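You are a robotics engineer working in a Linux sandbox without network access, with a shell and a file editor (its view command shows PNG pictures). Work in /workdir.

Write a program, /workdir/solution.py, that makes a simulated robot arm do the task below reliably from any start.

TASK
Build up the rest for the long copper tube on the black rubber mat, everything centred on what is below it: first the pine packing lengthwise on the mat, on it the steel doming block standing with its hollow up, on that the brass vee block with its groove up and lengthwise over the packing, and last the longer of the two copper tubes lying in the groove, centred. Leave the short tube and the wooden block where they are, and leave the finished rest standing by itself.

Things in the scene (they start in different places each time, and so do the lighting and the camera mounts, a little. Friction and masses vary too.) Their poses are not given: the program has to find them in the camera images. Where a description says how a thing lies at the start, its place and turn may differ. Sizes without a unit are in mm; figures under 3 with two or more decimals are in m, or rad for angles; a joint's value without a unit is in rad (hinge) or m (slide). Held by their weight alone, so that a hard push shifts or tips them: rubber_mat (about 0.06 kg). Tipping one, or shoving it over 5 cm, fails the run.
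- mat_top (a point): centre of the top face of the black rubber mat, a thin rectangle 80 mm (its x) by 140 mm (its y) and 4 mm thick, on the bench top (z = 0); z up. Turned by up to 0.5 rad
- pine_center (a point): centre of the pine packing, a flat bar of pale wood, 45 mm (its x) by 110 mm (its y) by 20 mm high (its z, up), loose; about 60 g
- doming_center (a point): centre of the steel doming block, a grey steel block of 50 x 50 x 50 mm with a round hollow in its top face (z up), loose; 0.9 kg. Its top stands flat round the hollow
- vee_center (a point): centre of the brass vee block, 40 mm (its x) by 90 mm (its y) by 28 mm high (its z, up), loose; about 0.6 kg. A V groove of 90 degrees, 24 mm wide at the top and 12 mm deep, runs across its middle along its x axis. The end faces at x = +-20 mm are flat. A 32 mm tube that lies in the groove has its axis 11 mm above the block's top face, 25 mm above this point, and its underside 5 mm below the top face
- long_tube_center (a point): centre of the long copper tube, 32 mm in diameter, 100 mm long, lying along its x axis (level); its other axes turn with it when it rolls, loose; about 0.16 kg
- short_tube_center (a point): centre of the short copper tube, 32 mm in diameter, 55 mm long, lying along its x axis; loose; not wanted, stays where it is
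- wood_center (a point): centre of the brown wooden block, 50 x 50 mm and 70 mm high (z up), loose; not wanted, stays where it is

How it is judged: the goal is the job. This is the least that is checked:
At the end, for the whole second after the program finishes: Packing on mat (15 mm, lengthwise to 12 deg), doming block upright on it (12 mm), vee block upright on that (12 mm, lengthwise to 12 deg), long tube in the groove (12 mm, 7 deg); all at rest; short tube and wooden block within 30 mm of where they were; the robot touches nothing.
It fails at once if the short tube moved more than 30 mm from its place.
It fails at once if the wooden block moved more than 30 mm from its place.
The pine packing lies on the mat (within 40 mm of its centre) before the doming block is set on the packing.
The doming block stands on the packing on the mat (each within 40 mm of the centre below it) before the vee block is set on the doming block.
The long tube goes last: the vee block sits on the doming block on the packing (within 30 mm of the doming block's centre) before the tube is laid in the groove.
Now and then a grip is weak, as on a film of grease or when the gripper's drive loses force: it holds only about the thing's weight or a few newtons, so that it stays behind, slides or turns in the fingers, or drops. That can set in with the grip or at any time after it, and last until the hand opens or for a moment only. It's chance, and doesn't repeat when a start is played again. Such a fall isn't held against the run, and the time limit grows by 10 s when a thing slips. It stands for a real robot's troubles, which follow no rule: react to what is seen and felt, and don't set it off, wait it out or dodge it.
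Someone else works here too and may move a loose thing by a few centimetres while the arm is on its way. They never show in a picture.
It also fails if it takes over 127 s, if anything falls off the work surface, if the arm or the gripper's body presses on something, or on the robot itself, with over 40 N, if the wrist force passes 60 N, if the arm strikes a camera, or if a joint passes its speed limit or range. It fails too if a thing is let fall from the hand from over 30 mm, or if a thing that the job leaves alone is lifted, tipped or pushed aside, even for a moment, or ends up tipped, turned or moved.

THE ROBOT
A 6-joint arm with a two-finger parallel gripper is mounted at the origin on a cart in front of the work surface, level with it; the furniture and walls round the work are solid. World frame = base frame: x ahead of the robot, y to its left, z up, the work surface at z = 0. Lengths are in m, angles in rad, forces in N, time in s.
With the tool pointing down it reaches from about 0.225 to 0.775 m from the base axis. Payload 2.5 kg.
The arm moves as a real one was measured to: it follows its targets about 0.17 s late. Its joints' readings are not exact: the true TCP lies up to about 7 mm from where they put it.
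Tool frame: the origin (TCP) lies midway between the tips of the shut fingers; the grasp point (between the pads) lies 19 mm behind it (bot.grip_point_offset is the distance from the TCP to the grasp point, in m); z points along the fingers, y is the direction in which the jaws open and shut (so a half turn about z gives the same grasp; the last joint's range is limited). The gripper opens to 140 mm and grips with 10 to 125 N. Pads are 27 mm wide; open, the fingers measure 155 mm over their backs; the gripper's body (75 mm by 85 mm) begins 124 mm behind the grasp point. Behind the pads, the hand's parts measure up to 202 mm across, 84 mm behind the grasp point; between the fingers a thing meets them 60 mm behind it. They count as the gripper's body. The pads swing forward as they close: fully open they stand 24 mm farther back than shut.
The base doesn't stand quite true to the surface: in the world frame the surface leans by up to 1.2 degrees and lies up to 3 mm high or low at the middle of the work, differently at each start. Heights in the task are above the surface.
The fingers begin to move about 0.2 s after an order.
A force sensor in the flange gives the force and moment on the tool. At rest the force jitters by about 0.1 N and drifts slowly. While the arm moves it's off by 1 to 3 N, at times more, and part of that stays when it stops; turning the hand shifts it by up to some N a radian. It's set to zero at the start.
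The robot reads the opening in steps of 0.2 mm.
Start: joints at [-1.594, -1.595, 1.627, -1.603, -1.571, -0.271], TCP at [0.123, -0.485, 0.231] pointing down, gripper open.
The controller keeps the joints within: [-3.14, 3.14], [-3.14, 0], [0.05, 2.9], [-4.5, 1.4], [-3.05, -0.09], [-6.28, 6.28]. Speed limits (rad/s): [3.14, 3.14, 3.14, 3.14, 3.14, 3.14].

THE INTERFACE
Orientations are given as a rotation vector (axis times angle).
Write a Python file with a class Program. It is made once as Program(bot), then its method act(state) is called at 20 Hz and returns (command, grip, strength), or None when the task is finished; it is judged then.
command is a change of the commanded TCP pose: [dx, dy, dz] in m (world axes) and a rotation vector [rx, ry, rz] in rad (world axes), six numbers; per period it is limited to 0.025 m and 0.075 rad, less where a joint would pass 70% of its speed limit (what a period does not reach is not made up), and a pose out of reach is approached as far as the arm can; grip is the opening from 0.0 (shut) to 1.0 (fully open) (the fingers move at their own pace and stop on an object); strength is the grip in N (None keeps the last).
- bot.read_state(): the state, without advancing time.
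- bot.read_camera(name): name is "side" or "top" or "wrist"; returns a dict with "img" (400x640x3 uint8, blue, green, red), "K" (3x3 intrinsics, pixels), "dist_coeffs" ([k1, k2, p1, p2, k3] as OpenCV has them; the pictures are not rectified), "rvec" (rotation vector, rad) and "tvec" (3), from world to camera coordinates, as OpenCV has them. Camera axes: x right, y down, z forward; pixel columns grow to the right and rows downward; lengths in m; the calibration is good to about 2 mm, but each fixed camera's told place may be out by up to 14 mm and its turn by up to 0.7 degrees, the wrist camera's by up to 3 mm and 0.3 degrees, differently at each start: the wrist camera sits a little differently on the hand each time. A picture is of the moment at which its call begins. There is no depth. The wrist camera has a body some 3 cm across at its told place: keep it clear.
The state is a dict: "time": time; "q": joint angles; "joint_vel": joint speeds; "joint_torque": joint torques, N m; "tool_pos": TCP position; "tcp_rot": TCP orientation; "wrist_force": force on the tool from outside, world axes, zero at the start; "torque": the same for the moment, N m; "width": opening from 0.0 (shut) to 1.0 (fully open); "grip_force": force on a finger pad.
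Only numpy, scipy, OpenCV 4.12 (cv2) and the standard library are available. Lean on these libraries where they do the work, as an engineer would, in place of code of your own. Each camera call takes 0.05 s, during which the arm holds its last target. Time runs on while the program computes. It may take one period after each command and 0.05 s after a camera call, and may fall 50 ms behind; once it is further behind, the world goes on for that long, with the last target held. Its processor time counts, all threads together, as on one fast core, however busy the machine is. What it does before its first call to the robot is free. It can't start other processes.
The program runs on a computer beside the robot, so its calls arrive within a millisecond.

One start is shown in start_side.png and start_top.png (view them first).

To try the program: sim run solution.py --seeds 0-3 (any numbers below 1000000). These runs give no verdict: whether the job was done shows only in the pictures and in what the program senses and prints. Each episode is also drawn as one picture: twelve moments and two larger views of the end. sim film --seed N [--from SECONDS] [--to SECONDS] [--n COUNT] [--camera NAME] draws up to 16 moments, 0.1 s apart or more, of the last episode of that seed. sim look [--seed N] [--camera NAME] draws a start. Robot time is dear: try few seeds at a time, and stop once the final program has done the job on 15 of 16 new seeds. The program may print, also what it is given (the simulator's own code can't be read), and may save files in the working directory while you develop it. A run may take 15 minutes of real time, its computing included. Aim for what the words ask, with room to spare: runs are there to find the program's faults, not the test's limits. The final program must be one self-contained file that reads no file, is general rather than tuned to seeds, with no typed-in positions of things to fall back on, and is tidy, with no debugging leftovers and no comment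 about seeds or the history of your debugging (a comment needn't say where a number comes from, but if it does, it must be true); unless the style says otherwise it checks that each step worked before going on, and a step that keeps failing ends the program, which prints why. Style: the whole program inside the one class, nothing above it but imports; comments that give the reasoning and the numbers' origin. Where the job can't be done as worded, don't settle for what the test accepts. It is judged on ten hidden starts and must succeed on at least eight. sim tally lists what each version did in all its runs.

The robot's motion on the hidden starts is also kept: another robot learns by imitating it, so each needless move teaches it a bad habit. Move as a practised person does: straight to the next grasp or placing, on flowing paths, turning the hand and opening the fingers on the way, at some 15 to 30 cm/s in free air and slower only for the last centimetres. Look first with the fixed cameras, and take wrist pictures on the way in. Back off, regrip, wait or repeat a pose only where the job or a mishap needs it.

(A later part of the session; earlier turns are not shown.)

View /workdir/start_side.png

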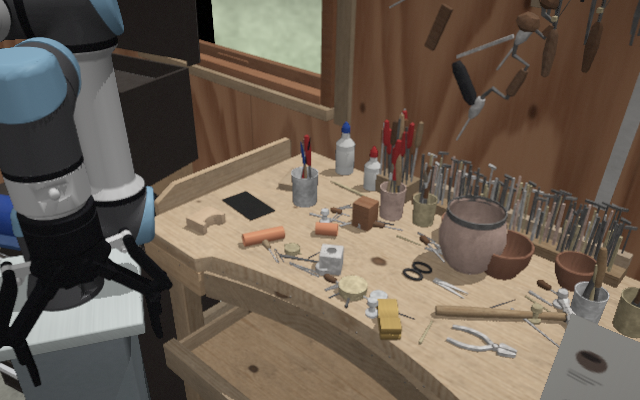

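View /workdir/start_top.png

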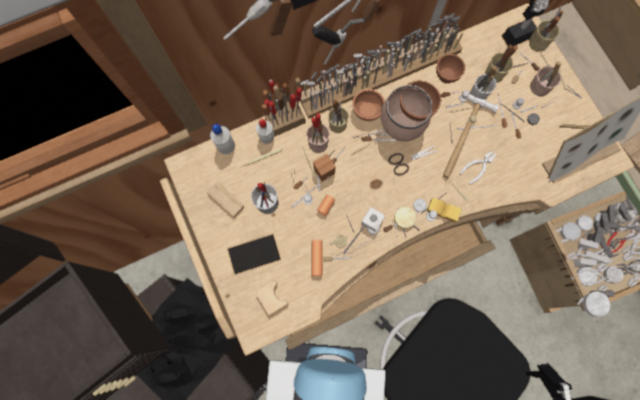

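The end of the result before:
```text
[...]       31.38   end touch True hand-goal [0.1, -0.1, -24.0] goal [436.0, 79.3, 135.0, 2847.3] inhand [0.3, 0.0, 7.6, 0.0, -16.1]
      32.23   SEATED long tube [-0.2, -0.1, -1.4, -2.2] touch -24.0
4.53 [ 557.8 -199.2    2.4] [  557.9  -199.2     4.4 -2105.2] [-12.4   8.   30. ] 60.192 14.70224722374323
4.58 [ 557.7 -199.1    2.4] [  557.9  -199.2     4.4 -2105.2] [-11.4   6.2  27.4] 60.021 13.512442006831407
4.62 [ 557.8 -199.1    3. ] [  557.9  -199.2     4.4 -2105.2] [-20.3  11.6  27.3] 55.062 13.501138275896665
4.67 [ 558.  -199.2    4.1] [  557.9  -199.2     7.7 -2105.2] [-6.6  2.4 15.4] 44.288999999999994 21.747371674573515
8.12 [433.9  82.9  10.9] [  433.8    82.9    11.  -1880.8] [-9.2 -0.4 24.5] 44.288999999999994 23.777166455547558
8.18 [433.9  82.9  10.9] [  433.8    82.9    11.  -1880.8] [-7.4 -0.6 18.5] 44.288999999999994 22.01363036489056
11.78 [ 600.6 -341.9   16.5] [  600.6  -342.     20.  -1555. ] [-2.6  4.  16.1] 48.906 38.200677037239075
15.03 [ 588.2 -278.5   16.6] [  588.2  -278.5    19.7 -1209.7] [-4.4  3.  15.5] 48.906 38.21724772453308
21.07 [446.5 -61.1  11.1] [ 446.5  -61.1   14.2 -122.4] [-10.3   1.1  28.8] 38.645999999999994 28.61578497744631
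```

```bash
cd /workdir && for r in "4.2 4.8" "11.4 11.95" "20.7 21.25" "27.6 28.05"; do python3 dev/show.py 123 $r s | cut -c1-112; echo; done; python3 dev/show.py 123 3.2 5.5 f | grep packing; python3 dev/show.py 123 12 13.3 s | cut -c1-150
```

```text
4.22 [ 557.9 -199.2   10.7] [  557.9  -199.2     2.3 -2105.2] w 65.0 g 0.0 [ 1.4 -0.3  0.2] [ 0.01 -0.01  0.  ] 
4.28 [ 557.9 -199.2    8.3] [  557.9  -199.2     1.1 -2105.2] w 65.0 g 0.0 [ 1.9 -0.2  0.4] [ 0.01  0.   -0.  ] 
4.33 [ 557.9 -199.2    6.2] [  557.9  -199.2     1.1 -2105.2] w 65.0 g 0.0 [ 1.9 -0.8  0.5] [ 0.02  0.01 -0.01] 
4.38 [ 557.9 -199.2    4.4] [  557.9  -199.2     1.1 -2105.2] w 65.0 g 0.0 [ 1.6 -0.6 -0.4] [ 0.    0.   -0.01] 
4.42 [ 557.8 -199.2    3.1] [  557.9  -199.2     1.1 -2105.2] w 65.0 g 0.0 [ 1.6 -0.4 -0.3] [ 0.02  0.   -0.01] 
4.47 [ 557.8 -199.2    2.2] [  557.9  -199.2     1.1 -2105.2] w 65.0 g 0.0 [ 1.4 -0.4 -0.1] [ 0.02  0.01 -0.  ] 
4.53 [ 557.8 -199.2    2.4] [  557.9  -199.2     4.4 -2105.2] w 60.2 g 14.7 [-12.4   8.   30. ] [3.04 5.58 0.04]
4.58 [ 557.7 -199.1    2.4] [  557.9  -199.2     4.4 -2105.2] w 60.0 g 13.5 [-11.4   6.2  27.4] [2.69 4.82 0.02]
4.62 [ 557.8 -199.1    3. ] [  557.9  -199.2     4.4 -2105.2] w 55.1 g 13.5 [-20.3  11.6  27.3] [4.12 7.46 0.03]
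4.67 [ 558.  -199.2    4.1] [  557.9  -199.2     7.7 -2105.2] w 44.3 g 21.7 [-6.6  2.4 15.4] [0.85 2.66 0.06] [0
4.72 [ 558.1 -199.3    4.3] [  557.9  -199.2    14.5 -2105.2] w 44.3 g 18.6 [0.6 0.  4.5] [0.26 0.47 0.01] [0.  

11.43 [ 600.6 -342.    25.6] [  600.6  -342.     17.3 -1555. ] w 69.9 g 0.0 [0.5 0.3 0.2] [-0.   -0.01  0.01] [ 
11.47 [ 600.6 -342.    23.2] [  600.6  -342.     16.1 -1555. ] w 69.9 g 0.0 [0.6 0.2 0.2] [ 0.01 -0.02  0.  ] [ 
11.53 [ 600.6 -342.    21.1] [  600.6  -342.     16.1 -1555. ] w 69.9 g 0.0 [ 0.4 -0.1  0.1] [ 0.   -0.    0.01]
11.57 [ 600.6 -341.9   19.4] [  600.6  -342.     16.1 -1555. ] w 69.9 g 0.0 [ 0.6 -0.1  0.3] [ 0.   -0.01  0.01]
11.62 [ 600.6 -341.9   18. ] [  600.6  -342.     16.1 -1555. ] w 69.9 g 0.0 [ 1.  -0.1 -0.2] [ 0.01 -0.01  0.01]
11.68 [ 600.5 -341.9   17.2] [  600.6  -342.     16.1 -1555. ] w 69.9 g 0.0 [ 0.8 -0.3 -0.2] [ 0.01 -0.01 -0.  ]
11.72 [ 600.5 -341.9   16.7] [  600.6  -342.     16.1 -1555. ] w 60.0 g 0.0 [ 0.5 -0.3  0.2] [ 0.   -0.01  0.01]
11.78 [ 600.6 -341.9   16.5] [  600.6  -342.     20.  -1555. ] w 48.9 g 38.2 [-2.6  4.  16.1] [ 1.56  1.9  -0.03
11.88 [ 600.7 -342.1   16.6] [  600.6  -342.     23.9 -1555. ] w 48.9 g 43.6 [0.3 0.1 3.6] [ 0.14  0.21 -0.  ] [
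11.93 [ 600.6 -341.9   16.9] [  600.6  -342.     33.1 -1555. ] w 48.7 g 42.5 [ 1.  -0.4 -8.4] [-0.12 -0.19  0.  

20.73 [446.7 -61.2  20.2] [ 446.5  -61.1   12.  -122.4] w 60.0 g 0.0 [-1.3 -1.7  0. ] [ 0.02 -0.04 -0.04] [-0.9 
20.77 [446.6 -61.1  17.8] [ 446.5  -61.1   10.8 -122.4] w 60.0 g 0.0 [-1.3 -1.9 -0.1] [ 0.03 -0.03 -0.03] [-0.9 
20.82 [446.5 -61.1  15.8] [ 446.5  -61.1   10.8 -122.4] w 60.0 g 0.0 [-1.3 -2.3 -0.1] [ 0.02 -0.04 -0.02] [-0.9 
20.88 [446.6 -61.1  14.1] [ 446.5  -61.1   10.8 -122.4] w 60.0 g 0.0 [-1.1 -2.  -0.3] [ 0.03 -0.04 -0.04] [-0.9 
20.93 [446.5 -61.1  12.7] [ 446.5  -61.1   10.8 -122.4] w 60.0 g 0.0 [-1.3 -1.8 -0.2] [ 0.03 -0.03 -0.02] [-0.9 
20.98 [446.5 -61.1  11.9] [ 446.5  -61.1   10.8 -122.4] w 60.0 g 0.0 [-1.1 -2.4 -0.1] [ 0.03 -0.04 -0.03] [-0.9 
21.02 [446.5 -61.1  11.4] [ 446.5  -61.1   10.8 -122.4] w 50.1 g 0.0 [-1.5 -1.8 -0.1] [ 0.03 -0.04 -0.03] [-0.9 
21.07 [446.5 -61.1  11.1] [ 446.5  -61.1   14.2 -122.4] w 38.6 g 28.6 [-10.3   1.1  28.8] [ 1.25  3.13 -0.12] [0
21.12 [446.7 -61.2  11.3] [ 446.5  -61.1   20.9 -122.4] w 38.5 g 31.3 [-2.9 -1.3  7.4] [ 0.33  0.54 -0.04] [-0.1
21.23 [446.1 -61.   12.2] [ 446.5  -61.1   26.9 -122.4] w 38.5 g 30.2 [-1.2 -1.9 -5.9] [ 0.04 -0.06 -0.03] [-0.1

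27.62 [604.  391.7  23.4] [ 604.   391.7   17.5 2679.9] w 52.0 g 0.0 [ 2.  -3.1 -0.6] [ 0.06  0.01 -0.06] [-0.1 
27.68 [604.  391.7  21.6] [ 604.   391.7   17.5 2679.9] w 52.0 g 0.0 [ 2.  -3.4 -0.3] [ 0.08  0.   -0.06] [-0.1 
27.73 [603.9 391.7  20.1] [ 604.   391.7   17.5 2679.9] w 52.0 g 0.0 [ 2.4 -2.6 -0.3] [ 0.08  0.   -0.07] [-0.1 
27.77 [603.9 391.6  19. ] [ 604.   391.7   17.5 2679.9] w 52.0 g 0.0 [ 2.  -3.1 -0.4] [ 0.07  0.   -0.07] [-0.1 
27.82 [603.9 391.7  18.3] [ 604.   391.7   17.5 2679.9] w 52.0 g 0.0 [ 2.4 -3.3 -0.2] [ 0.09 -0.   -0.06] [-0.1 
27.88 [603.9 391.7  17.9] [ 604.   391.7   17.5 2679.9] w 42.1 g 0.0 [ 1.7 -3.3 -0.3] [ 0.07 -0.01 -0.06] [-0.1 
27.93 [604.  391.7  17.7] [ 604.   391.7   20.9 2679.9] w 30.8 g 20.4 [-0.  -3.6 11.3] [-0.26  0.94 -0.09] [-0. 
27.98 [604.1 391.7  17.9] [ 604.   391.7   27.6 2679.9] w 30.8 g 19.3 [ 1.2 -3.   2. ] [ 0.02  0.13 -0.05] [ 0. 

3.38 packing [ 0.498 -0.223  0.127 -2.006] [ 545.9 -193.9    9.1 1017.3] sight 0.74 match 0.64
3.38 packing [ 0.498 -0.223  0.127 -2.006] [ 557.7 -200.9    9.7 1021.6] sight 0.71 match 0.92
3.58 packing [ 0.532 -0.201  0.097 -2.067] [ 558.7 -199.4    7.  1022.3] sight 0.82 match 0.73
3.58 packing [ 0.532 -0.201  0.097 -2.067] [ 558.8 -199.3    6.4 1023.2] sight 0.82 match 0.73
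3.77 packing [ 0.553 -0.199  0.059 -2.109] [ 557.8 -199.     5.9 1038.1] sight 1.00 match 0.81
3.77 packing [ 0.553 -0.199  0.059 -2.109] [ 557.9 -199.     5.8 1038.1] sight 1.00 match 0.81
3.98 packing [ 0.558 -0.2    0.03  -2.113] [ 557.9 -198.6    6.1 1033.7] sight 1.00 match 0.69
3.98 packing [ 0.558 -0.2    0.03  -2.113] [ 557.9 -198.6    6.  1033.1] sight 1.00 match 0.69
4.72 packing [ 0.558 -0.199  0.004 -2.105] [  557.6  -200.9    10.8 -2114.5    -9.6] sight 0.59 match 0.71
4.92 packing [ 0.558 -0.199  0.011 -2.105] [  557.1  -200.1    16.3 -2113.6     5.3] sight 0.59 match 0.86
5.12 packing [ 0.558 -0.199  0.038 -2.105] [  556.9  -199.8    39.2 -2111.1   -24.8] sight 0.59 match 0.86
5.33 packing [ 0.554 -0.189  0.071 -2.1  ] [  553.1  -189.6    71.2 -2102.6   -24.6] sight 0.59 match 0.93
12.07 [ 600.  -341.4   24.9] [  600.6  -342.     55.6 -1555. ] w 48.7 g 42.3 [ 0.7 -0.5 -9. ] [-0.09 -0.14  0.01] [-0.5  0.  10.2  0.  -5.8]
12.12 [ 599.9 -341.4   29.8] [  599.4  -338.8    70.6 -1557.5] w 48.7 g 42.4 [  0.2   0.1 -11.7] [ 0.04 -0.01  0.01] [-0.5  0.  10.2  0.  -5.8]
12.18 [ 599.9 -341.3   36.7] [  596.9  -332.6    82.7 -1562.3] w 48.7 g 42.3 [  0.   -0.  -11.5] [-0.05 -0.09  0.01] [-0.6  0.   9.9  0.  -6.6]
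12.28 [ 599.7 -340.3   55. ] [  594.7  -327.     88.8 -1566.7] w 48.7 g 42.4 [ 1.3 -0.6 -6.9] [-0.19 -0.25  0.  ] [-0.6  0.   9.9  0.  -6.6]
12.32 [ 599.1 -338.7   63.2] [  590.1  -315.5    95.2 -1575.7] w 48.7 g 42.4 [  1.2  -1.4 -11. ] [-0.29 -0.09  0.02] [-0.6  0.   9.9  0.  -6.6]
12.38 [ 597.7 -335.5   71.3] [  584.3  -301.     98.2 -1587.1] w 48.7 g 42.4 [ 1.  -1.6 -8.9] [-0.32 -0.18  0.  ] [-0.7  0.   9.6  0.  -7.3]
12.47 [ 593.7 -324.8   85.4] [  579.9  -289.8   101.6 -1595.7] w 48.7 g 41.1 [ 0.7 -0.8 -2.3] [ 0.   -0.18  0.01] [-0.7  0.   9.6  0.  -7.3]
12.53 [ 591.5 -318.7   90.2] [  572.4  -271.1   110.2 -1610.4] w 48.2 g 39.8 [ 1.5 -2.7 -2.6] [-0.24 -0.25  0.01] [-0.7  0.   9.6  0.  -7.3]
12.57 [ 588.1 -310.2   94.1] [  570.2  -265.5   113.4 -1614.8] w 42.2 g 0.0 [ 1.5 -1.4 -0.3] [-0.22 -0.05  0.02] [-0.7  0.   9.6  0.  -7.3]
12.78 [ 575.1 -276.7  108.4] [  566.8  -257.1   119.8 -1621.3] w 0.0 g 0.0 [0.1 0.2 0.4] [0.11 0.   0.  ] [-0.7  0.   9.6  0.  -7.3]
12.82 [ 573.5 -273.2  109.8] [  564.6  -251.4   124.6 -1625.8] w 0.0 g 0.0 [ 0.3 -0.6 -0.4] [-0.06 -0.06  0.01] [-0.7  0.   9.6  0.  -7.3]
12.88 [ 571.5 -268.8  112. ] [  563.4  -248.4   128.  -1628.1] w 0.0 g 0.0 [ 0.3 -0.8 -0.2] [-0.08 -0.03  0.01] [-0.7  0.   9.6  0.  -7.3]
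12.93 [ 569.4 -263.4  115.6] [  563.3  -248.2   129.8 -1628.2] w 0.0 g 0.0 [ 0.1 -0.2 -0.4] [ 0.02 -0.01  0.02] [-0.7  0.   9.6  0.  -7.3]
12.97 [ 567.4 -258.3  119.6] [  563.3  -248.2   130.  -1628.2] w 9.9 g 0.0 [ 0.4 -0.4  0.3] [0.11 0.03 0.01] [-0.7  0.   9.6  0.  -7.3]
13.03 [ 565.9 -254.3  123.4] [  563.3  -248.2   130.  -1628.2] w 22.4 g 0.0 [ 0.3 -0.2  1. ] [0.13 0.03 0.01] [-0.7  0.   9.6  0.  -7.3]
13.07 [ 564.9 -251.7  126.2] [  563.3  -248.2   130.  -1628.2] w 34.9 g 0.0 [0.8 0.3 0.6] [0.1  0.   0.01] [-0.7  0.   9.6  0.  -7.3]
13.12 [ 564.3 -250.2  127.9] [  563.3  -248.2   130.  -1628.2] w 47.4 g 0.0 [0.3 0.  0.5] [0.07 0.01 0.  ] [-0.7  0.   9.6  0.  -7.3]
13.18 [ 563.9 -249.3  128.9] [  563.3  -248.2   130.  -1628.2] w 59.8 g 0.0 [ 0.7 -0.1 -0.2] [ 0.04 -0.    0.01] [-0.7  0.   9.6  0.  -7.3]
13.22 [ 563.6 -248.8  129.4] [  564.1  -249.2   129.5 -1614.5] w 69.3 g 0.0 [ 0.6 -0.3 -0.3] [ 0.03 -0.01  0.01] [-0.7  0.   9.6  0.  -7.3]
```

```bash
cd /workdir && sed -i 's/GRASP = {"packing": (0.004, 15)/GRASP = {"packing": (0.002, 15)/' solution.py && md5sum solution.py && sed -n 86,175p solution.py && sed -n 380,425p solution.py
```

```text
531fa1b6b85f53e7457343422d914a85  solution.py

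    # -------------------------------------------------------------------- the job

    def job(self):
        self.target = self.hand_pose(self.state)
        self.sent = self.target.copy()
        try:
            self.survey()
        except self.Mishap as mishap:
            print(f"Stopped: {mishap}.")
            return
        self.clock = self.bot.read_state()["time"]
        level, failures = 1, Counter()
        while level < len(self.STACK):
            support, name = self.STACK[level - 1:level + 1]
            try:
                if self.things[name].lost:
                    yield from self.find_again(name)
                yield from self.pick(name, support)
                yield from self.place(name, support)
                level += 1
            except self.Mishap as mishap:
                print(f"{self.state['time']:.1f} s: {mishap}.")
                failures[name] += 1
                if failures[name] == self.ATTEMPTS:
                    print(f"Stopped: the {name} is not in place after {self.ATTEMPTS} attempts.")
                    return
                if self.disturbed(support):
                    level -= 1
        print("The rest is built.")

    def pick(self, name, support):
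        """Goes to the thing, following it with the wrist camera, and closes on it."""
        thing = self.things[name]
        route = self.plan_pick(name, support)

        def aim():
            goal = self.grasp_pose(name, thing.pose, route.grip)
            goal[3] = self.nearest_yaw(name, goal[3], route.end[3])
            gate = self.top_of(name) + 0.015
            fresh = self.state["time"] - thing.seen < 0.6 or self.target[2] < gate
            return goal, gate, thing.sightings >= 2 and fresh and not thing.doubts

        def look(view):
            nonlocal route
            self.track(view, name)
            self.glance(view, name)
            # If the thing turns out to lie tight against another, another grasp may suit it better.
            goal, gate, _ = aim()
            if self.target[2] > gate and self.crowding(name, goal, route.grip) > route.crowding + 0.1:
                other = self.plan_pick(name, support)
                if other.grip != route.grip or abs(other.end[3] - goal[3]) > 0.5:
                    route = other
                    raise self.NewRoute
                route.crowding = other.crowding

        while True:
            self.grip = route.grip
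            self.opening = self.grip.span + self.grip.play
            try:
                touched = yield from self.fly(route, aim, look)
                break
            except self.NewRoute:
                pass
            except self.Mishap:
                thing.lost = True
                raise self.Mishap(f"the {name} is not where it was")
        thing.lost = True
        # Stopped by something low, such as scissors, the pads still reach the thing; else another grasp is tried.
        if touched and self.target[2] > aim()[0][2] + 0.009:
            thing.blocked.append(self.grip)
            raise self.Mishap(f"the fingers met something on the way down to the {name}")

        yield from self.close_on(name)
        self.check_grip(name)
        if self.state["grip_force"] < 0.4 * self.strength:
            yield from self.let_go()
            thing.lost = False
            raise self.Mishap(f"the grip on the {name} is weak")
        # Closing centres the thing between the pads and squares it to them.
        hand = self.hand_pose(self.state)
        along = (thing.pose - hand)[:2] @ [np.cos(hand[3]), np.sin(hand[3])]
        self.in_hand = np.array([along, 0, thing.pose[2] - hand[2], self.grip.turn, 0])
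        self.slip_signs = 0
        if thing.home is None:
            thing.home = thing.pose.copy()

    def place(self, name, support):
        """Sets the thing on its support; or back on the bench if that would come to no good."""
        thing, below = self.things[name], self.things[support]
            edges = face and self.fit(side, name, guess, self.SPREAD)
            total = score / 2 + (face + (edges.strength if edges else 0)) / 4
            best = max(best, (total, pose), key=lambda find: find[0])
        return best

    def forget(self, name, pose):
        """Starts a thing's estimate afresh from a rough pose."""
        thing = self.things[name]
        thing.pose, thing.information = np.array(pose), np.zeros((4, 4))
        thing.sightings, thing.seen, thing.doubts = 0, 0.0, 0
        thing.known = thing.lost = False

    def locate(self, view, name, centre, reach, yaws, step):
        score, guess = self.search(view, name, centre, reach, yaws, step)
        # Much may be hidden, so the bar is low; the fit then shows whether it is the thing.
        return self.fit(view, name, guess, self.SPREAD) if score > 0.3 else None

    def in_view(self, view, name):
        place = self.things[name].pose[:3]
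        u, v = self.project(view, place)
        return 40 < u < 600 and 25 < v < 350 and np.hypot(*(place - view.place)[:2]) < 0.24

    def track(self, view, name, partly_hidden=False):
        """Improves a thing's pose from a wrist picture; searches round about if it has been moved."""
        thing = self.things[name]
        if not self.in_view(view, name):
            return
        # A few edges can be matched by shadows, so until most of it has been seen, every picture is searched.
        best = self.fit(view, name, thing.pose, self.SPREAD)
        if not best or best.matched < 0.85 or not thing.known:
            other = self.locate(view, name, thing.pose, 0.06, thing.pose[3] + np.arange(-4, 5) * 0.12, 0.002)
            enough = 0.25 if partly_hidden and not thing.known else 0.7
            if other and other.in_sight > enough and other.matched > 0.75 and (
                    not best or other.matched * other.strength > best.matched * best.strength):
                best = other
        if not best or best.in_sight < (0.25 if partly_hidden else 0.6):
            return
        if best.matched < 0.7:
            if thing.sightings and not thing.known:
                self.forget(name, thing.pose)
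            thing.doubts += best.in_sight > 0.6 and best.matched < 0.5
            return
        change = best.pose - thing.pose
        # It has been moved if the change is more than a picture errs, which from 0.2 m away can be 8 mm.
        if thing.sightings and np.hypot(*change[:2]) > 0.006 + 0.03 * np.hypot(*(thing.pose - view.hand)[:2]):
            if best.in_sight < 0.6 and thing.known:
```

```bash
cd /workdir && sim run solution.py --seeds 124-127 | grep -v "drawn\|printed:" && python3 dev/ends.py "range(124,128)"
```

View /workdir/pics/c.png

```text
seed 124: ran (31.85 s, 1.0 s of it while the program computed)
  peaks (forces smoothed over 0.04 s; joint_speed as a share of its limit): {'wrist_N': 12.71, 'joint_speed': 0.48}
    The rest is built.
seed 125: ran (30.12 s, 0.62 s of it while the program computed)
  peaks (forces smoothed over 0.04 s; joint_speed as a share of its limit): {'wrist_N': 14.26, 'joint_speed': 0.47}; upsets: ['pine_packing was moved 32 mm at 2.7 s']
    The rest is built.
seed 126: ran (30.72 s, 0.57 s of it while the program computed)
  peaks (forces smoothed over 0.04 s; joint_speed as a share of its limit): {'wrist_N': 18.84, 'joint_speed': 0.33}; upsets: ['pine_packing was moved 18 mm at 2.9 s']
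    The rest is built.
seed 127: ran (28.41 s, 0.91 s of it while the program computed)
  peaks (forces smoothed over 0.04 s; joint_speed as a share of its limit): {'wrist_N': 13.13, 'joint_speed': 0.45}
    The rest is built.
4 run
```

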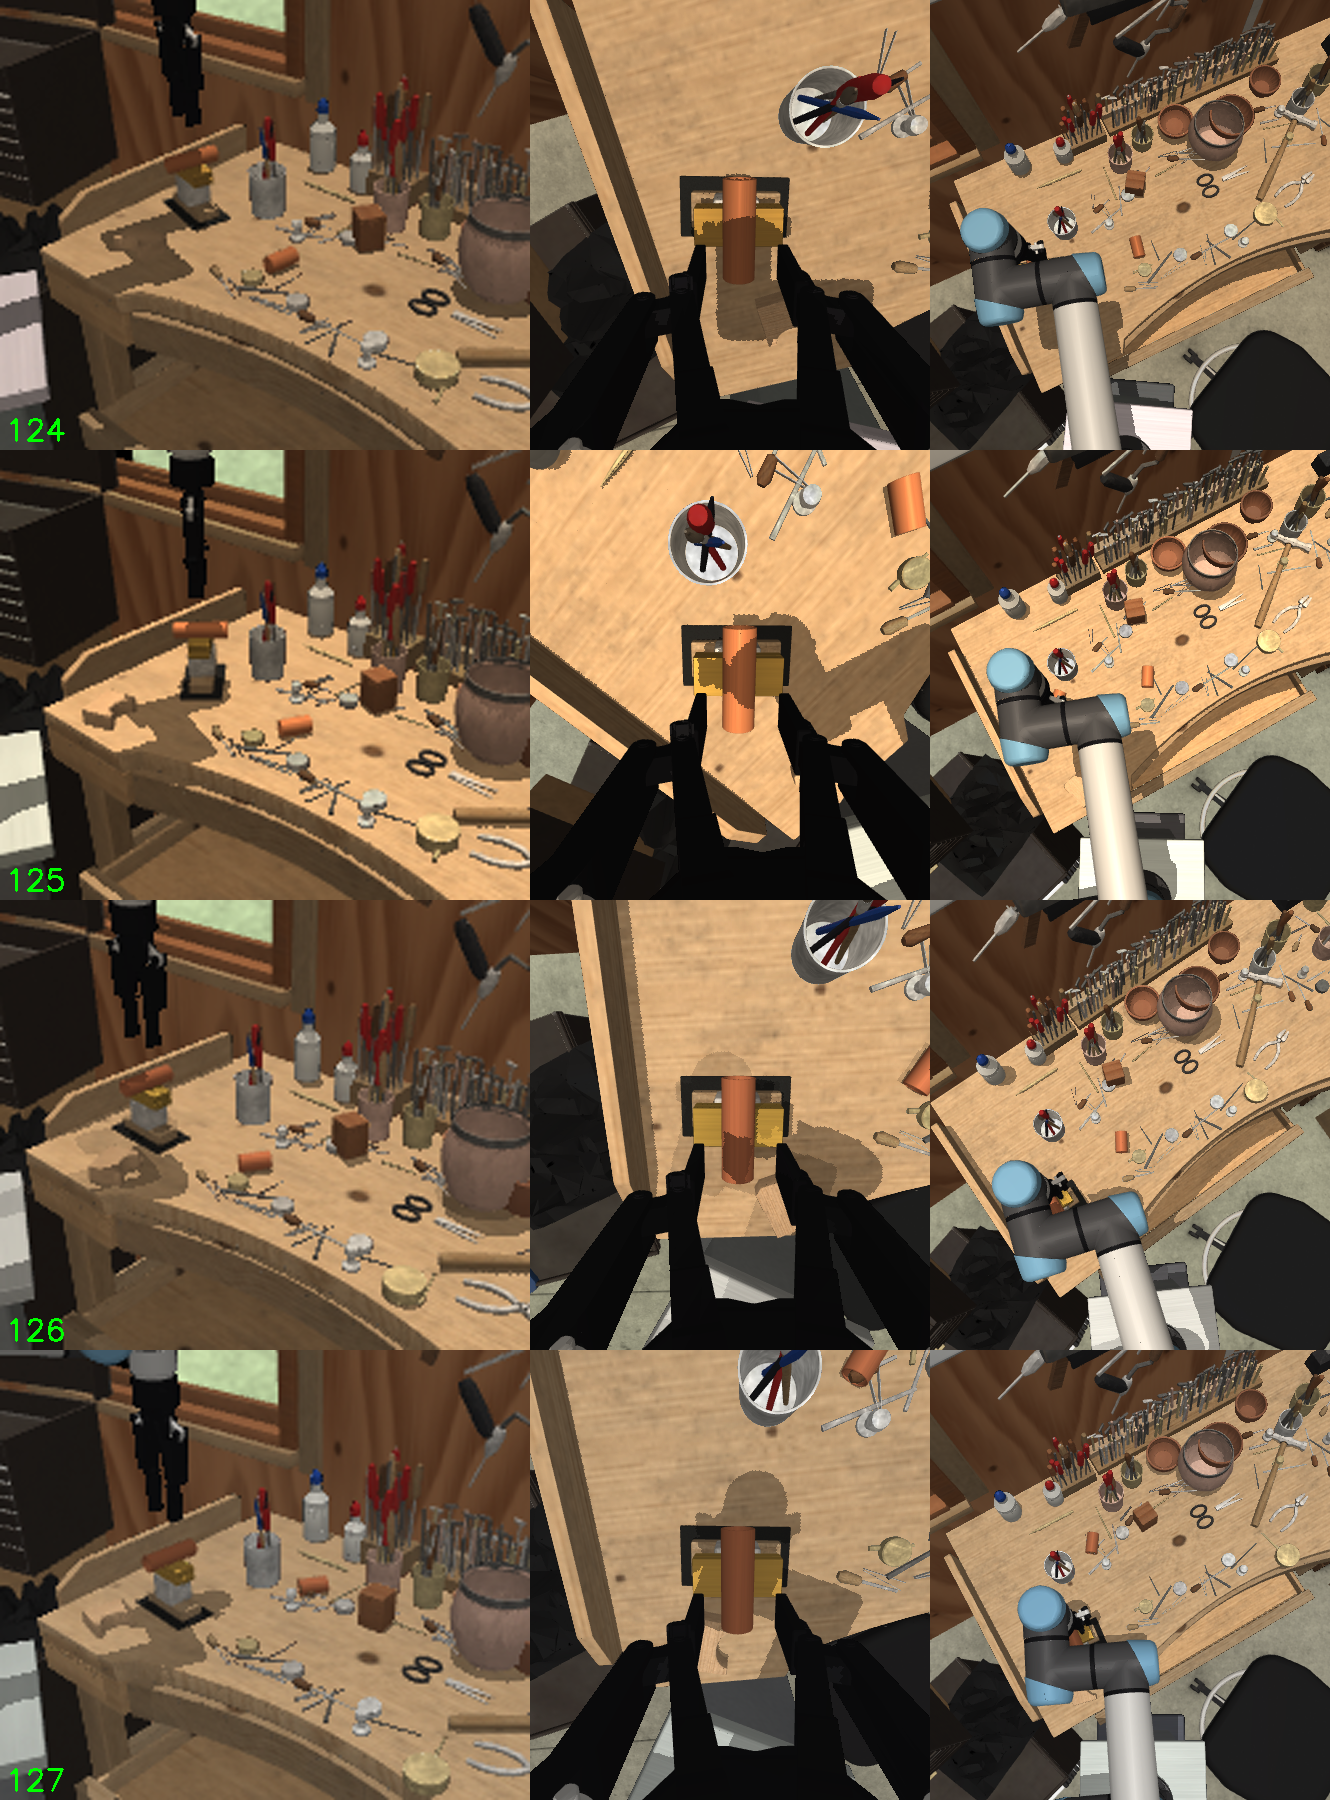

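```bash
cd /workdir && sim run solution.py --seeds 128-131 | grep -v "drawn\|printed:" && python3 dev/ends.py "range(128,132)"
```

View /workdir/pics/c.png

```text
seed 128: ran (28.62 s, 0.68 s of it while the program computed)
  peaks (forces smoothed over 0.04 s; joint_speed as a share of its limit): {'wrist_N': 24.57, 'joint_speed': 0.42}
    The rest is built.
seed 129: ran (28.03 s, 1.08 s of it while the program computed)
  peaks (forces smoothed over 0.04 s; joint_speed as a share of its limit): {'wrist_N': 11.03, 'joint_speed': 0.39}
    The rest is built.
seed 130: ran (32.75 s, 0.65 s of it while the program computed)
  peaks (forces smoothed over 0.04 s; joint_speed as a share of its limit): {'wrist_N': 13.03, 'joint_speed': 0.42}; upsets: ['pine_packing was moved 34 mm at 2.5 s']
    5.4 s: the packing is not where it was.
    The rest is built.
seed 131: ran (31.83 s, 0.98 s of it while the program computed)
  peaks (forces smoothed over 0.04 s; joint_speed as a share of its limit): {'wrist_N': 17.23, 'joint_speed': 0.5}
    The rest is built.
4 run
```

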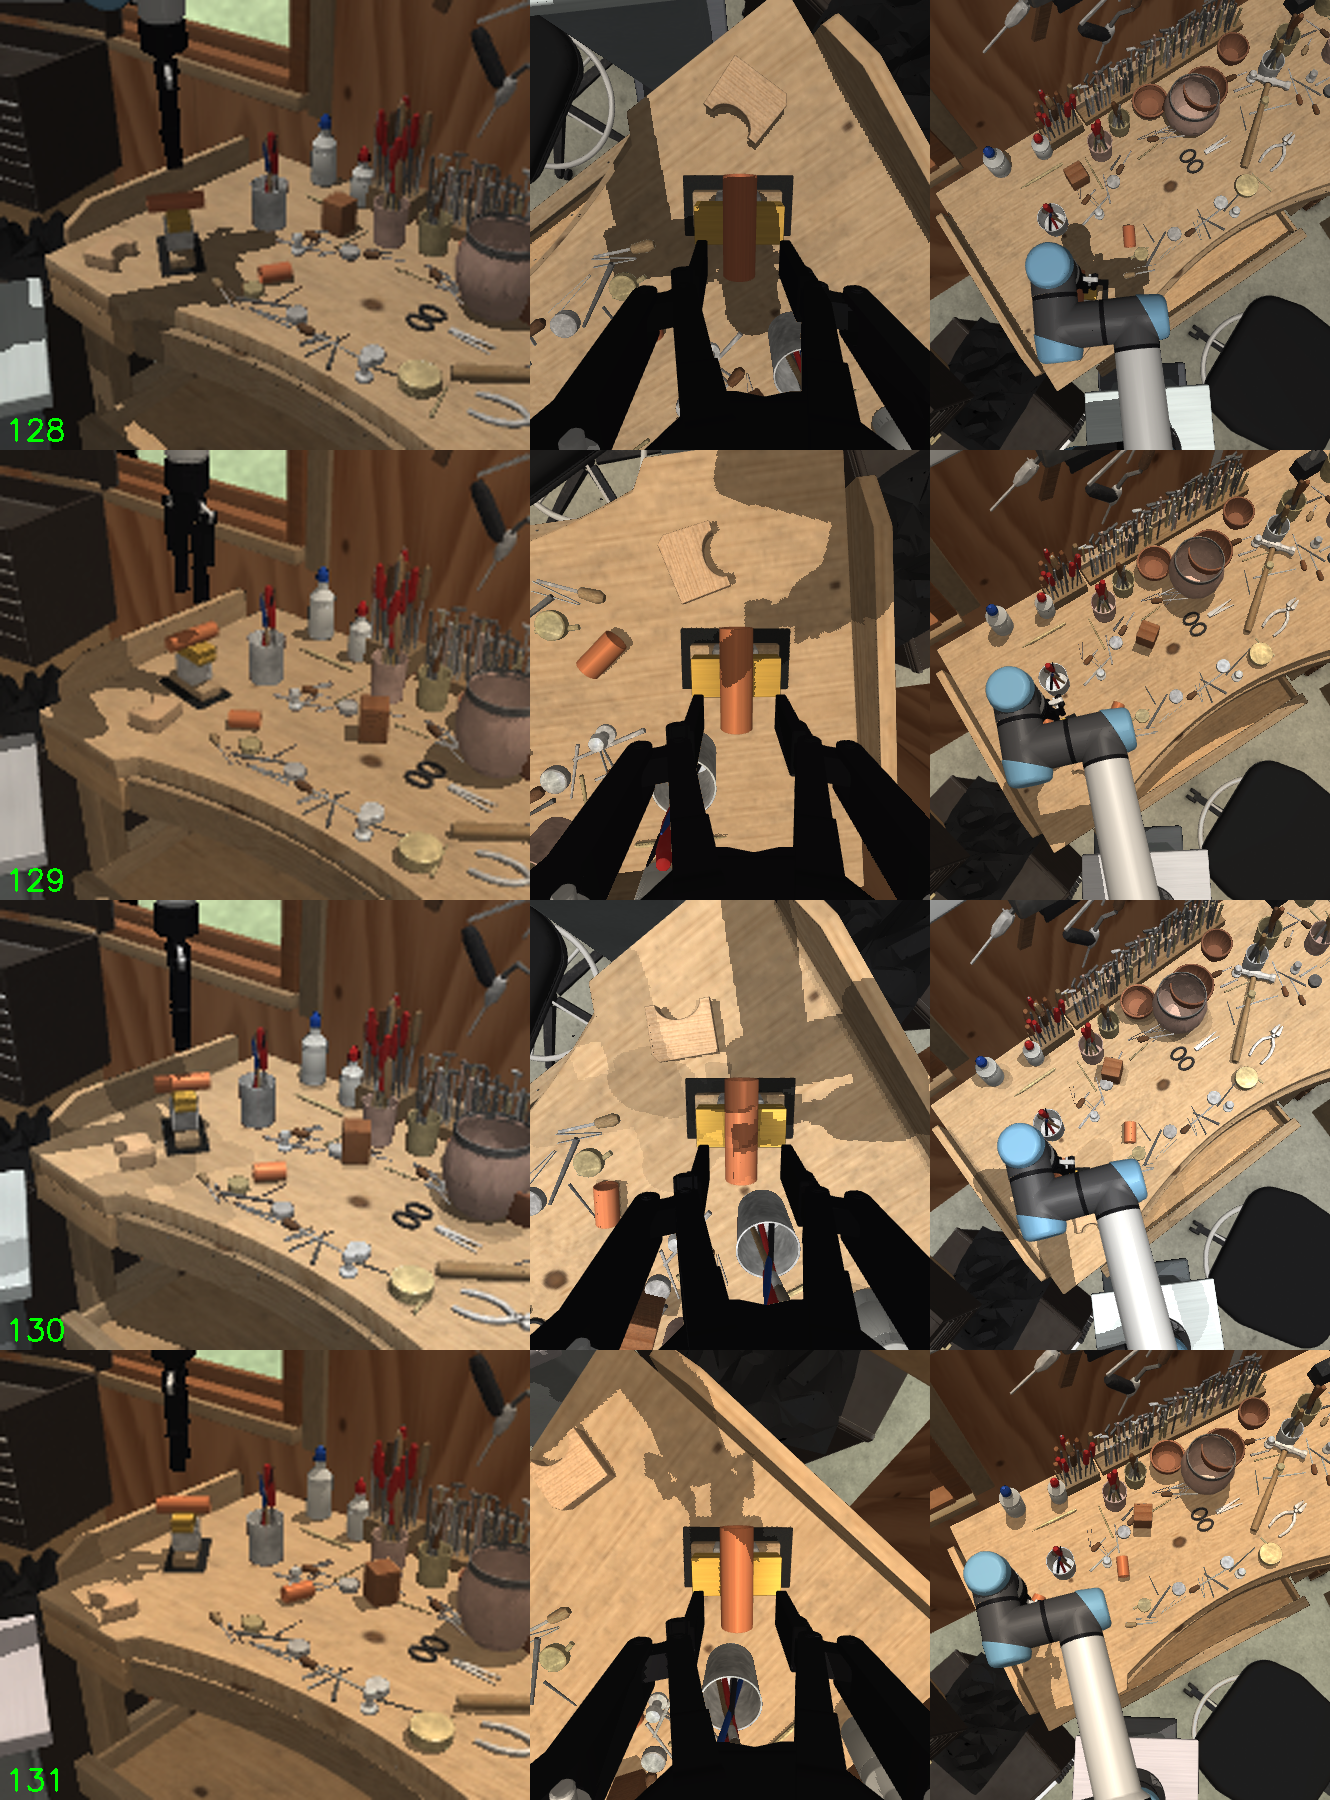

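```bash
cd /workdir && sim run solution.py --seeds 132-135 | grep -v "drawn\|printed:" && python3 dev/ends.py "range(132,136)"
```

View /workdir/pics/c.png

```text
seed 132: ran (29.27 s, 1.02 s of it while the program computed)
  peaks (forces smoothed over 0.04 s; joint_speed as a share of its limit): {'wrist_N': 10.84, 'joint_speed': 0.45}
    The rest is built.
seed 133: ran (29.5 s, 0.9 s of it while the program computed)
  peaks (forces smoothed over 0.04 s; joint_speed as a share of its limit): {'wrist_N': 16.06, 'joint_speed': 0.31}; upsets: ['pine_packing was moved 21 mm at 2.9 s']
    The rest is built.
seed 134: ran (29.67 s, 0.57 s of it while the program computed)
  peaks (forces smoothed over 0.04 s; joint_speed as a share of its limit): {'wrist_N': 15.86, 'joint_speed': 0.47}; upsets: ['pine_packing was moved 31 mm at 2.7 s']
    The rest is built.
seed 135: ran (26.87 s, 0.68 s of it while the program computed)
  peaks (forces smoothed over 0.04 s; joint_speed as a share of its limit): {'wrist_N': 12.64, 'joint_speed': 0.46}
    The rest is built.
4 run
```

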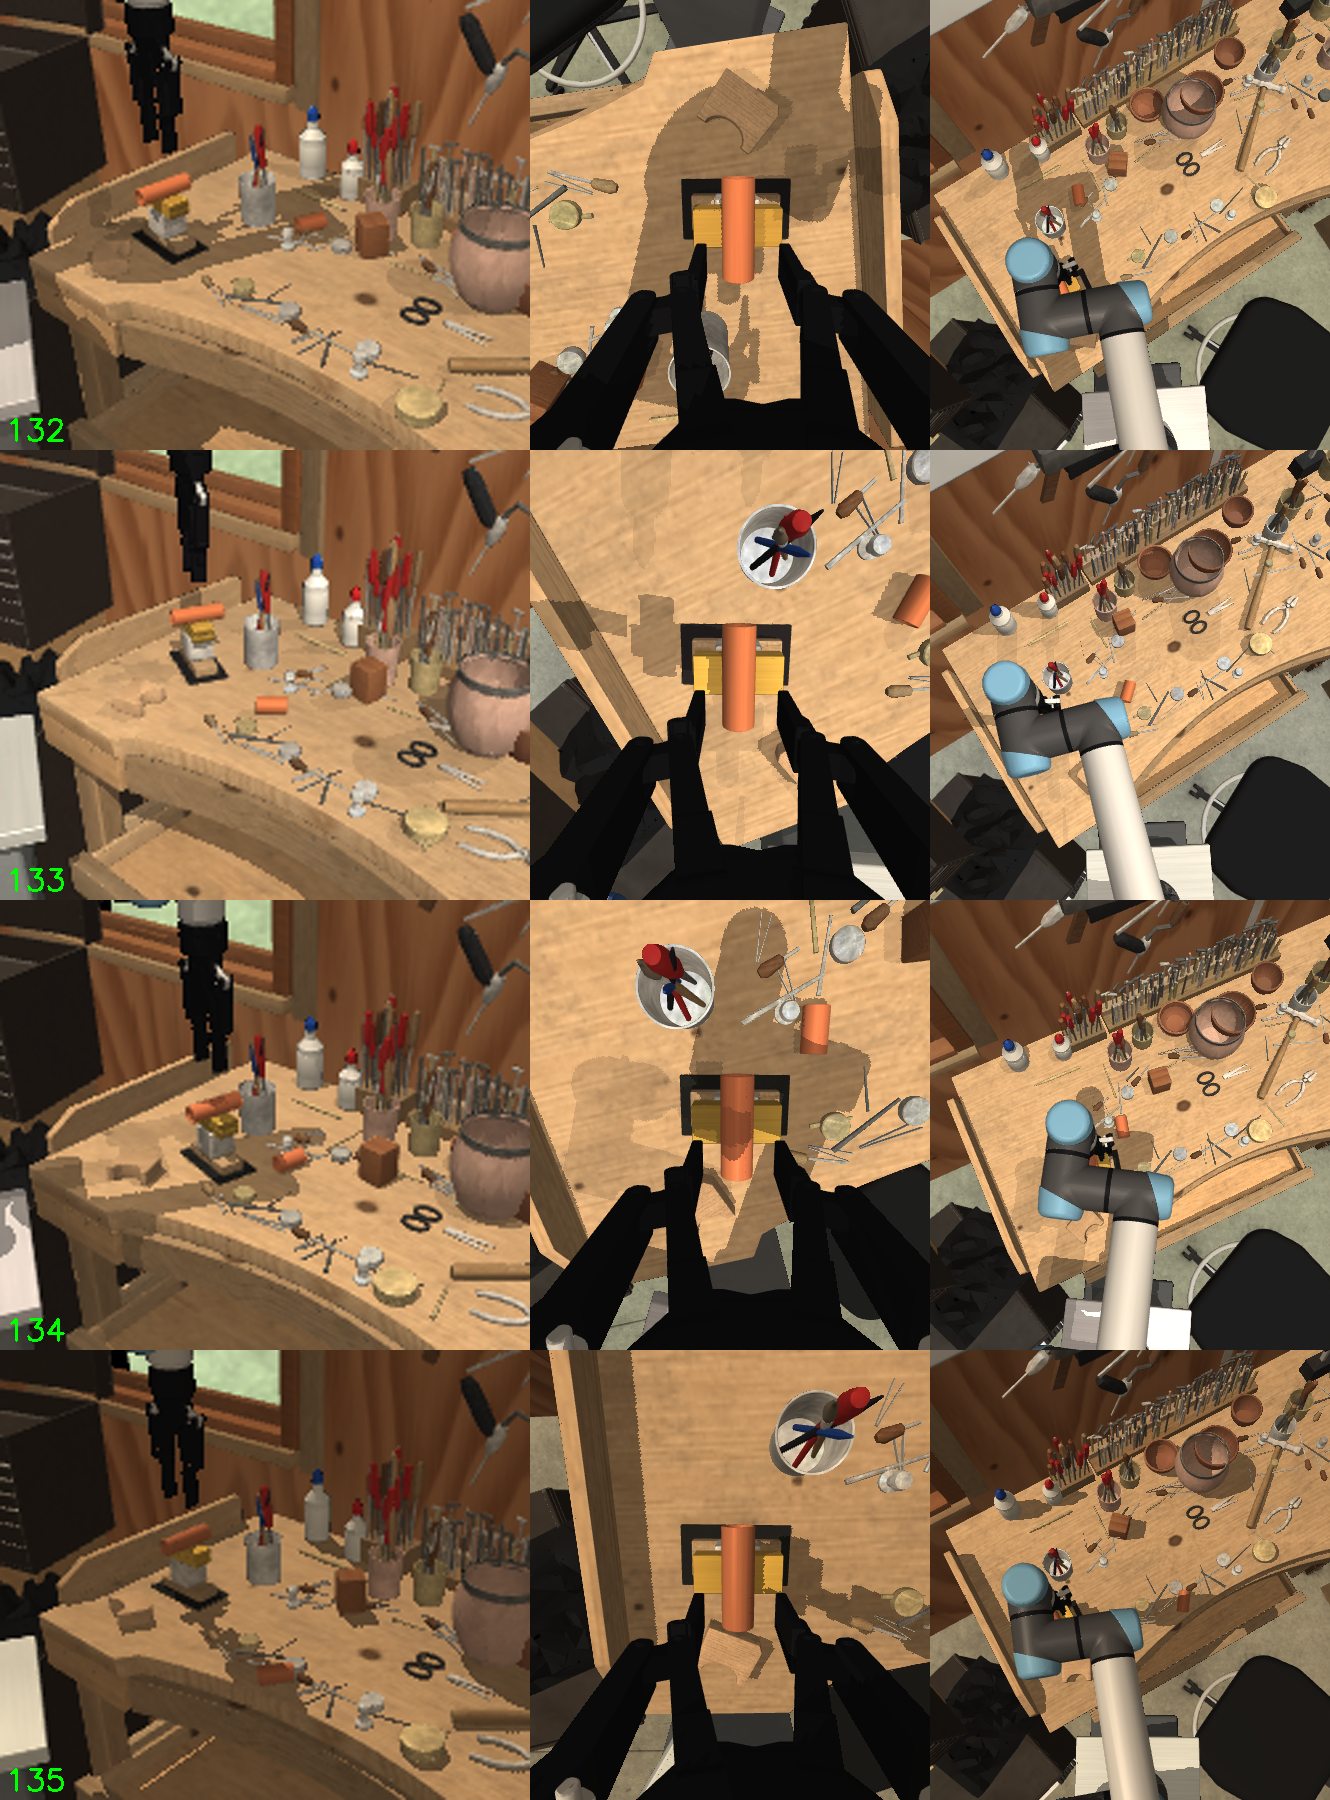

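```bash
cd /workdir && md5sum solution.py && sim tally | tail -3; ls pics/film_*_13[6-9].png 2>/dev/null || { sim run solution.py --seeds 136-139 | grep -v "drawn\|printed:"; }; python3 dev/ends.py "range(136,140)"
```

View /workdir/pics/c.png

```text
531fa1b6b85f53e7457343422d914a85  solution.py
version 19, solution.py: 12 runs, on seeds 112-123; peak wrist force 37 N, highest fall 0 mm, largest shift of a thing to be left alone 0 mm
version 20, dev/logged.py: 1 runs, on seeds 123; peak wrist force 36 N, highest fall 35 mm, largest shift of a thing to be left alone 0 mm
version 21, solution.py as it stands: 12 runs, on seeds 124-135; peak wrist force 25 N, highest fall 0 mm, largest shift of a thing to be left alone 0 mm
seed 136: ran (29.66 s, 0.71 s of it while the program computed)
  peaks (forces smoothed over 0.04 s; joint_speed as a share of its limit): {'wrist_N': 12.41, 'joint_speed': 0.39}; upsets: ['pine_packing was moved 29 mm at 2.7 s']
    The rest is built.
seed 137: ran (30.12 s, 0.67 s of it while the program computed)
  peaks (forces smoothed over 0.04 s; joint_speed as a share of its limit): {'wrist_N': 14.45, 'joint_speed': 0.45}; upsets: ['pine_packing was moved 26 mm at 2.8 s']
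    The rest is built.
seed 138: ran (29.99 s, 1.04 s of it while the program computed)
  peaks (forces smoothed over 0.04 s; joint_speed as a share of its limit): {'wrist_N': 10.84, 'joint_speed': 0.47}
    The rest is built.
seed 139: ran (31.47 s, 0.62 s of it while the program computed)
  peaks (forces smoothed over 0.04 s; joint_speed as a share of its limit): {'wrist_N': 20.02, 'joint_speed': 0.4}
    10.9 s: the doming block is not in the fingers.
    The rest is built.
4 run
```

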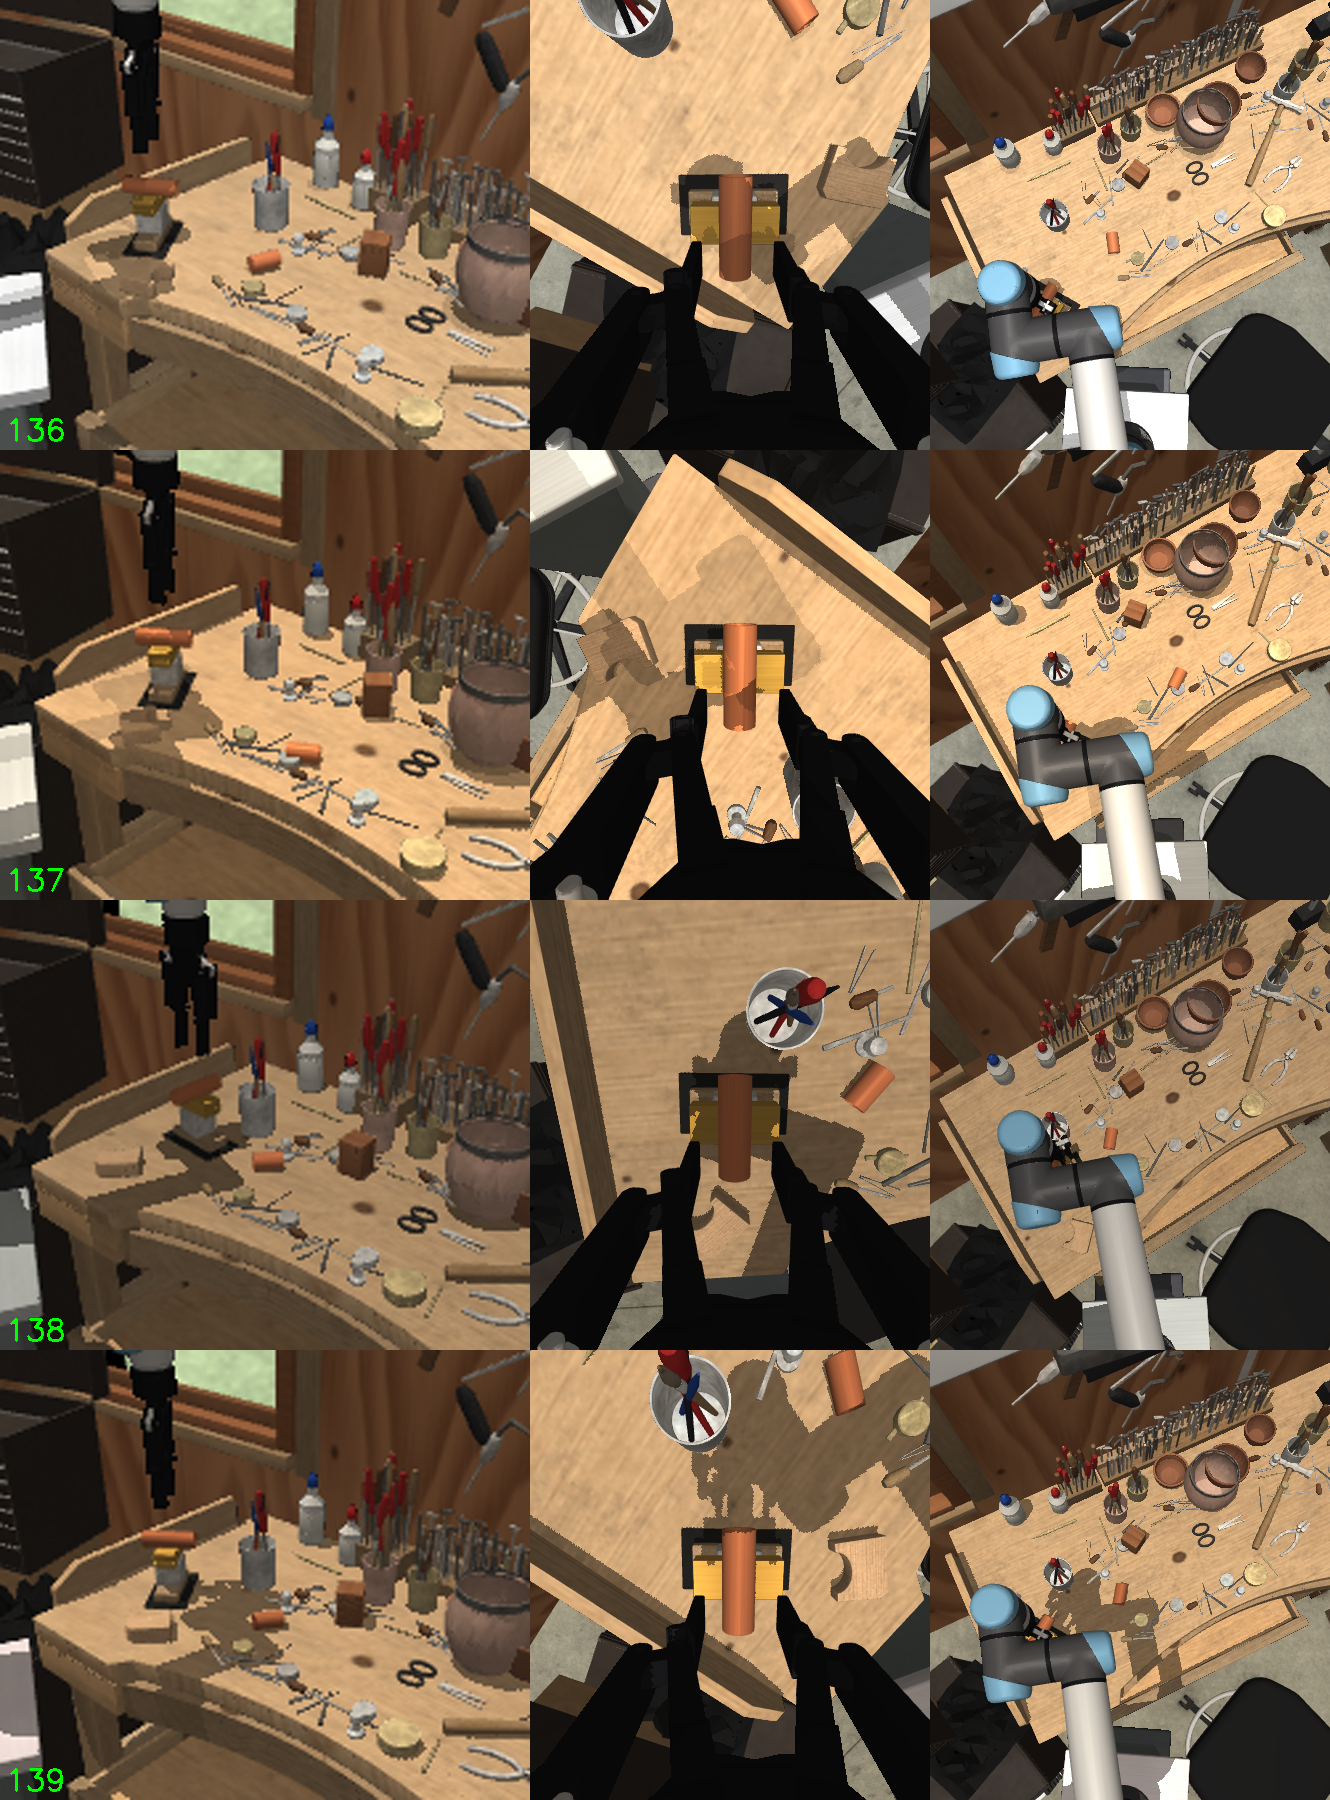

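```bash
cd /workdir && sim tally; md5sum solution.py; wc -l solution.py; grep -n -i "seed\|debug\|open(\|pickle\|todo" solution.py; python3 -c "
import ast; print([type(n).__name__ for n in ast.parse(open('solution.py').read()).body])"; sim film --seed 139 --from 9.8 --to 13.5 --n 12 --camera wrist
```

```text
versions 1-9: 73 runs
version 10, dev/logged.py: 6 runs, on seeds 8-13; peak wrist force 20 N, highest fall 1 mm, largest shift of a thing to be left alone 0 mm
version 11, dev/logged.py: 5 runs, on seeds 8,16,21,25,41; peak wrist force 47 N, highest fall 6 mm, largest shift of a thing to be left alone 0 mm
version 12, dev/logged.py: 1 runs, on seeds 45; peak wrist force 11 N, highest fall 87 mm, largest shift of a thing to be left alone 0 mm
version 13, dev/logged.py: 4 runs, on seeds 20,22,31,47; peak wrist force 16 N, highest fall 0 mm, largest shift of a thing to be left alone 0 mm
version 14, dev/logged.py: 2 runs, on seeds 47,105; peak wrist force 13 N, highest fall 0 mm, largest shift of a thing to be left alone 0 mm
version 15, solution.py: 8 runs, on seeds 100-107; peak wrist force 34 N, highest fall 0 mm, largest shift of a thing to be left alone 0 mm
version 16, solution.py: 4 runs, on seeds 108-111; peak wrist force 40 N, highest fall 38 mm, largest shift of a thing to be left alone 0 mm
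version 17, dev/logged.py: 1 runs, on seeds 110; peak wrist force 32 N, highest fall 0 mm, largest shift of a thing to be left alone 0 mm
version 18, dev/logged.py: 1 runs, on seeds 110; peak wrist force 18 N, highest fall 0 mm, largest shift of a thing to be left alone 0 mm
version 19, solution.py: 12 runs, on seeds 112-123; peak wrist force 37 N, highest fall 0 mm, largest shift of a thing to be left alone 0 mm
version 20, dev/logged.py: 1 runs, on seeds 123; peak wrist force 36 N, highest fall 35 mm, largest shift of a thing to be left alone 0 mm
version 21, solution.py as it stands: 16 runs, on seeds 124-139; peak wrist force 25 N, highest fall 0 mm, largest shift of a thing to be left alone 0 mm
531fa1b6b85f53e7457343422d914a85  solution.py
1103 solution.py
['ImportFrom', 'ImportFrom', 'Import', 'Import', 'ImportFrom', 'ImportFrom', 'ClassDef']
picture: /workdir/pics/part_3_139.png
```

View /workdir/pics/part_3_139.png

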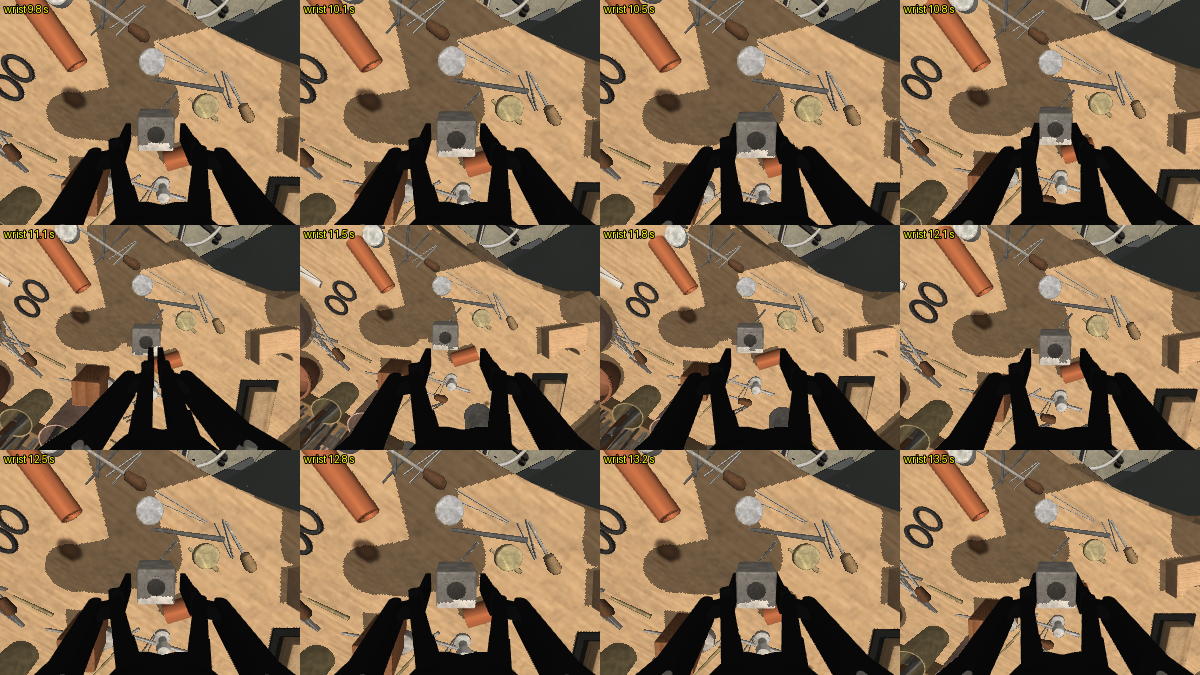

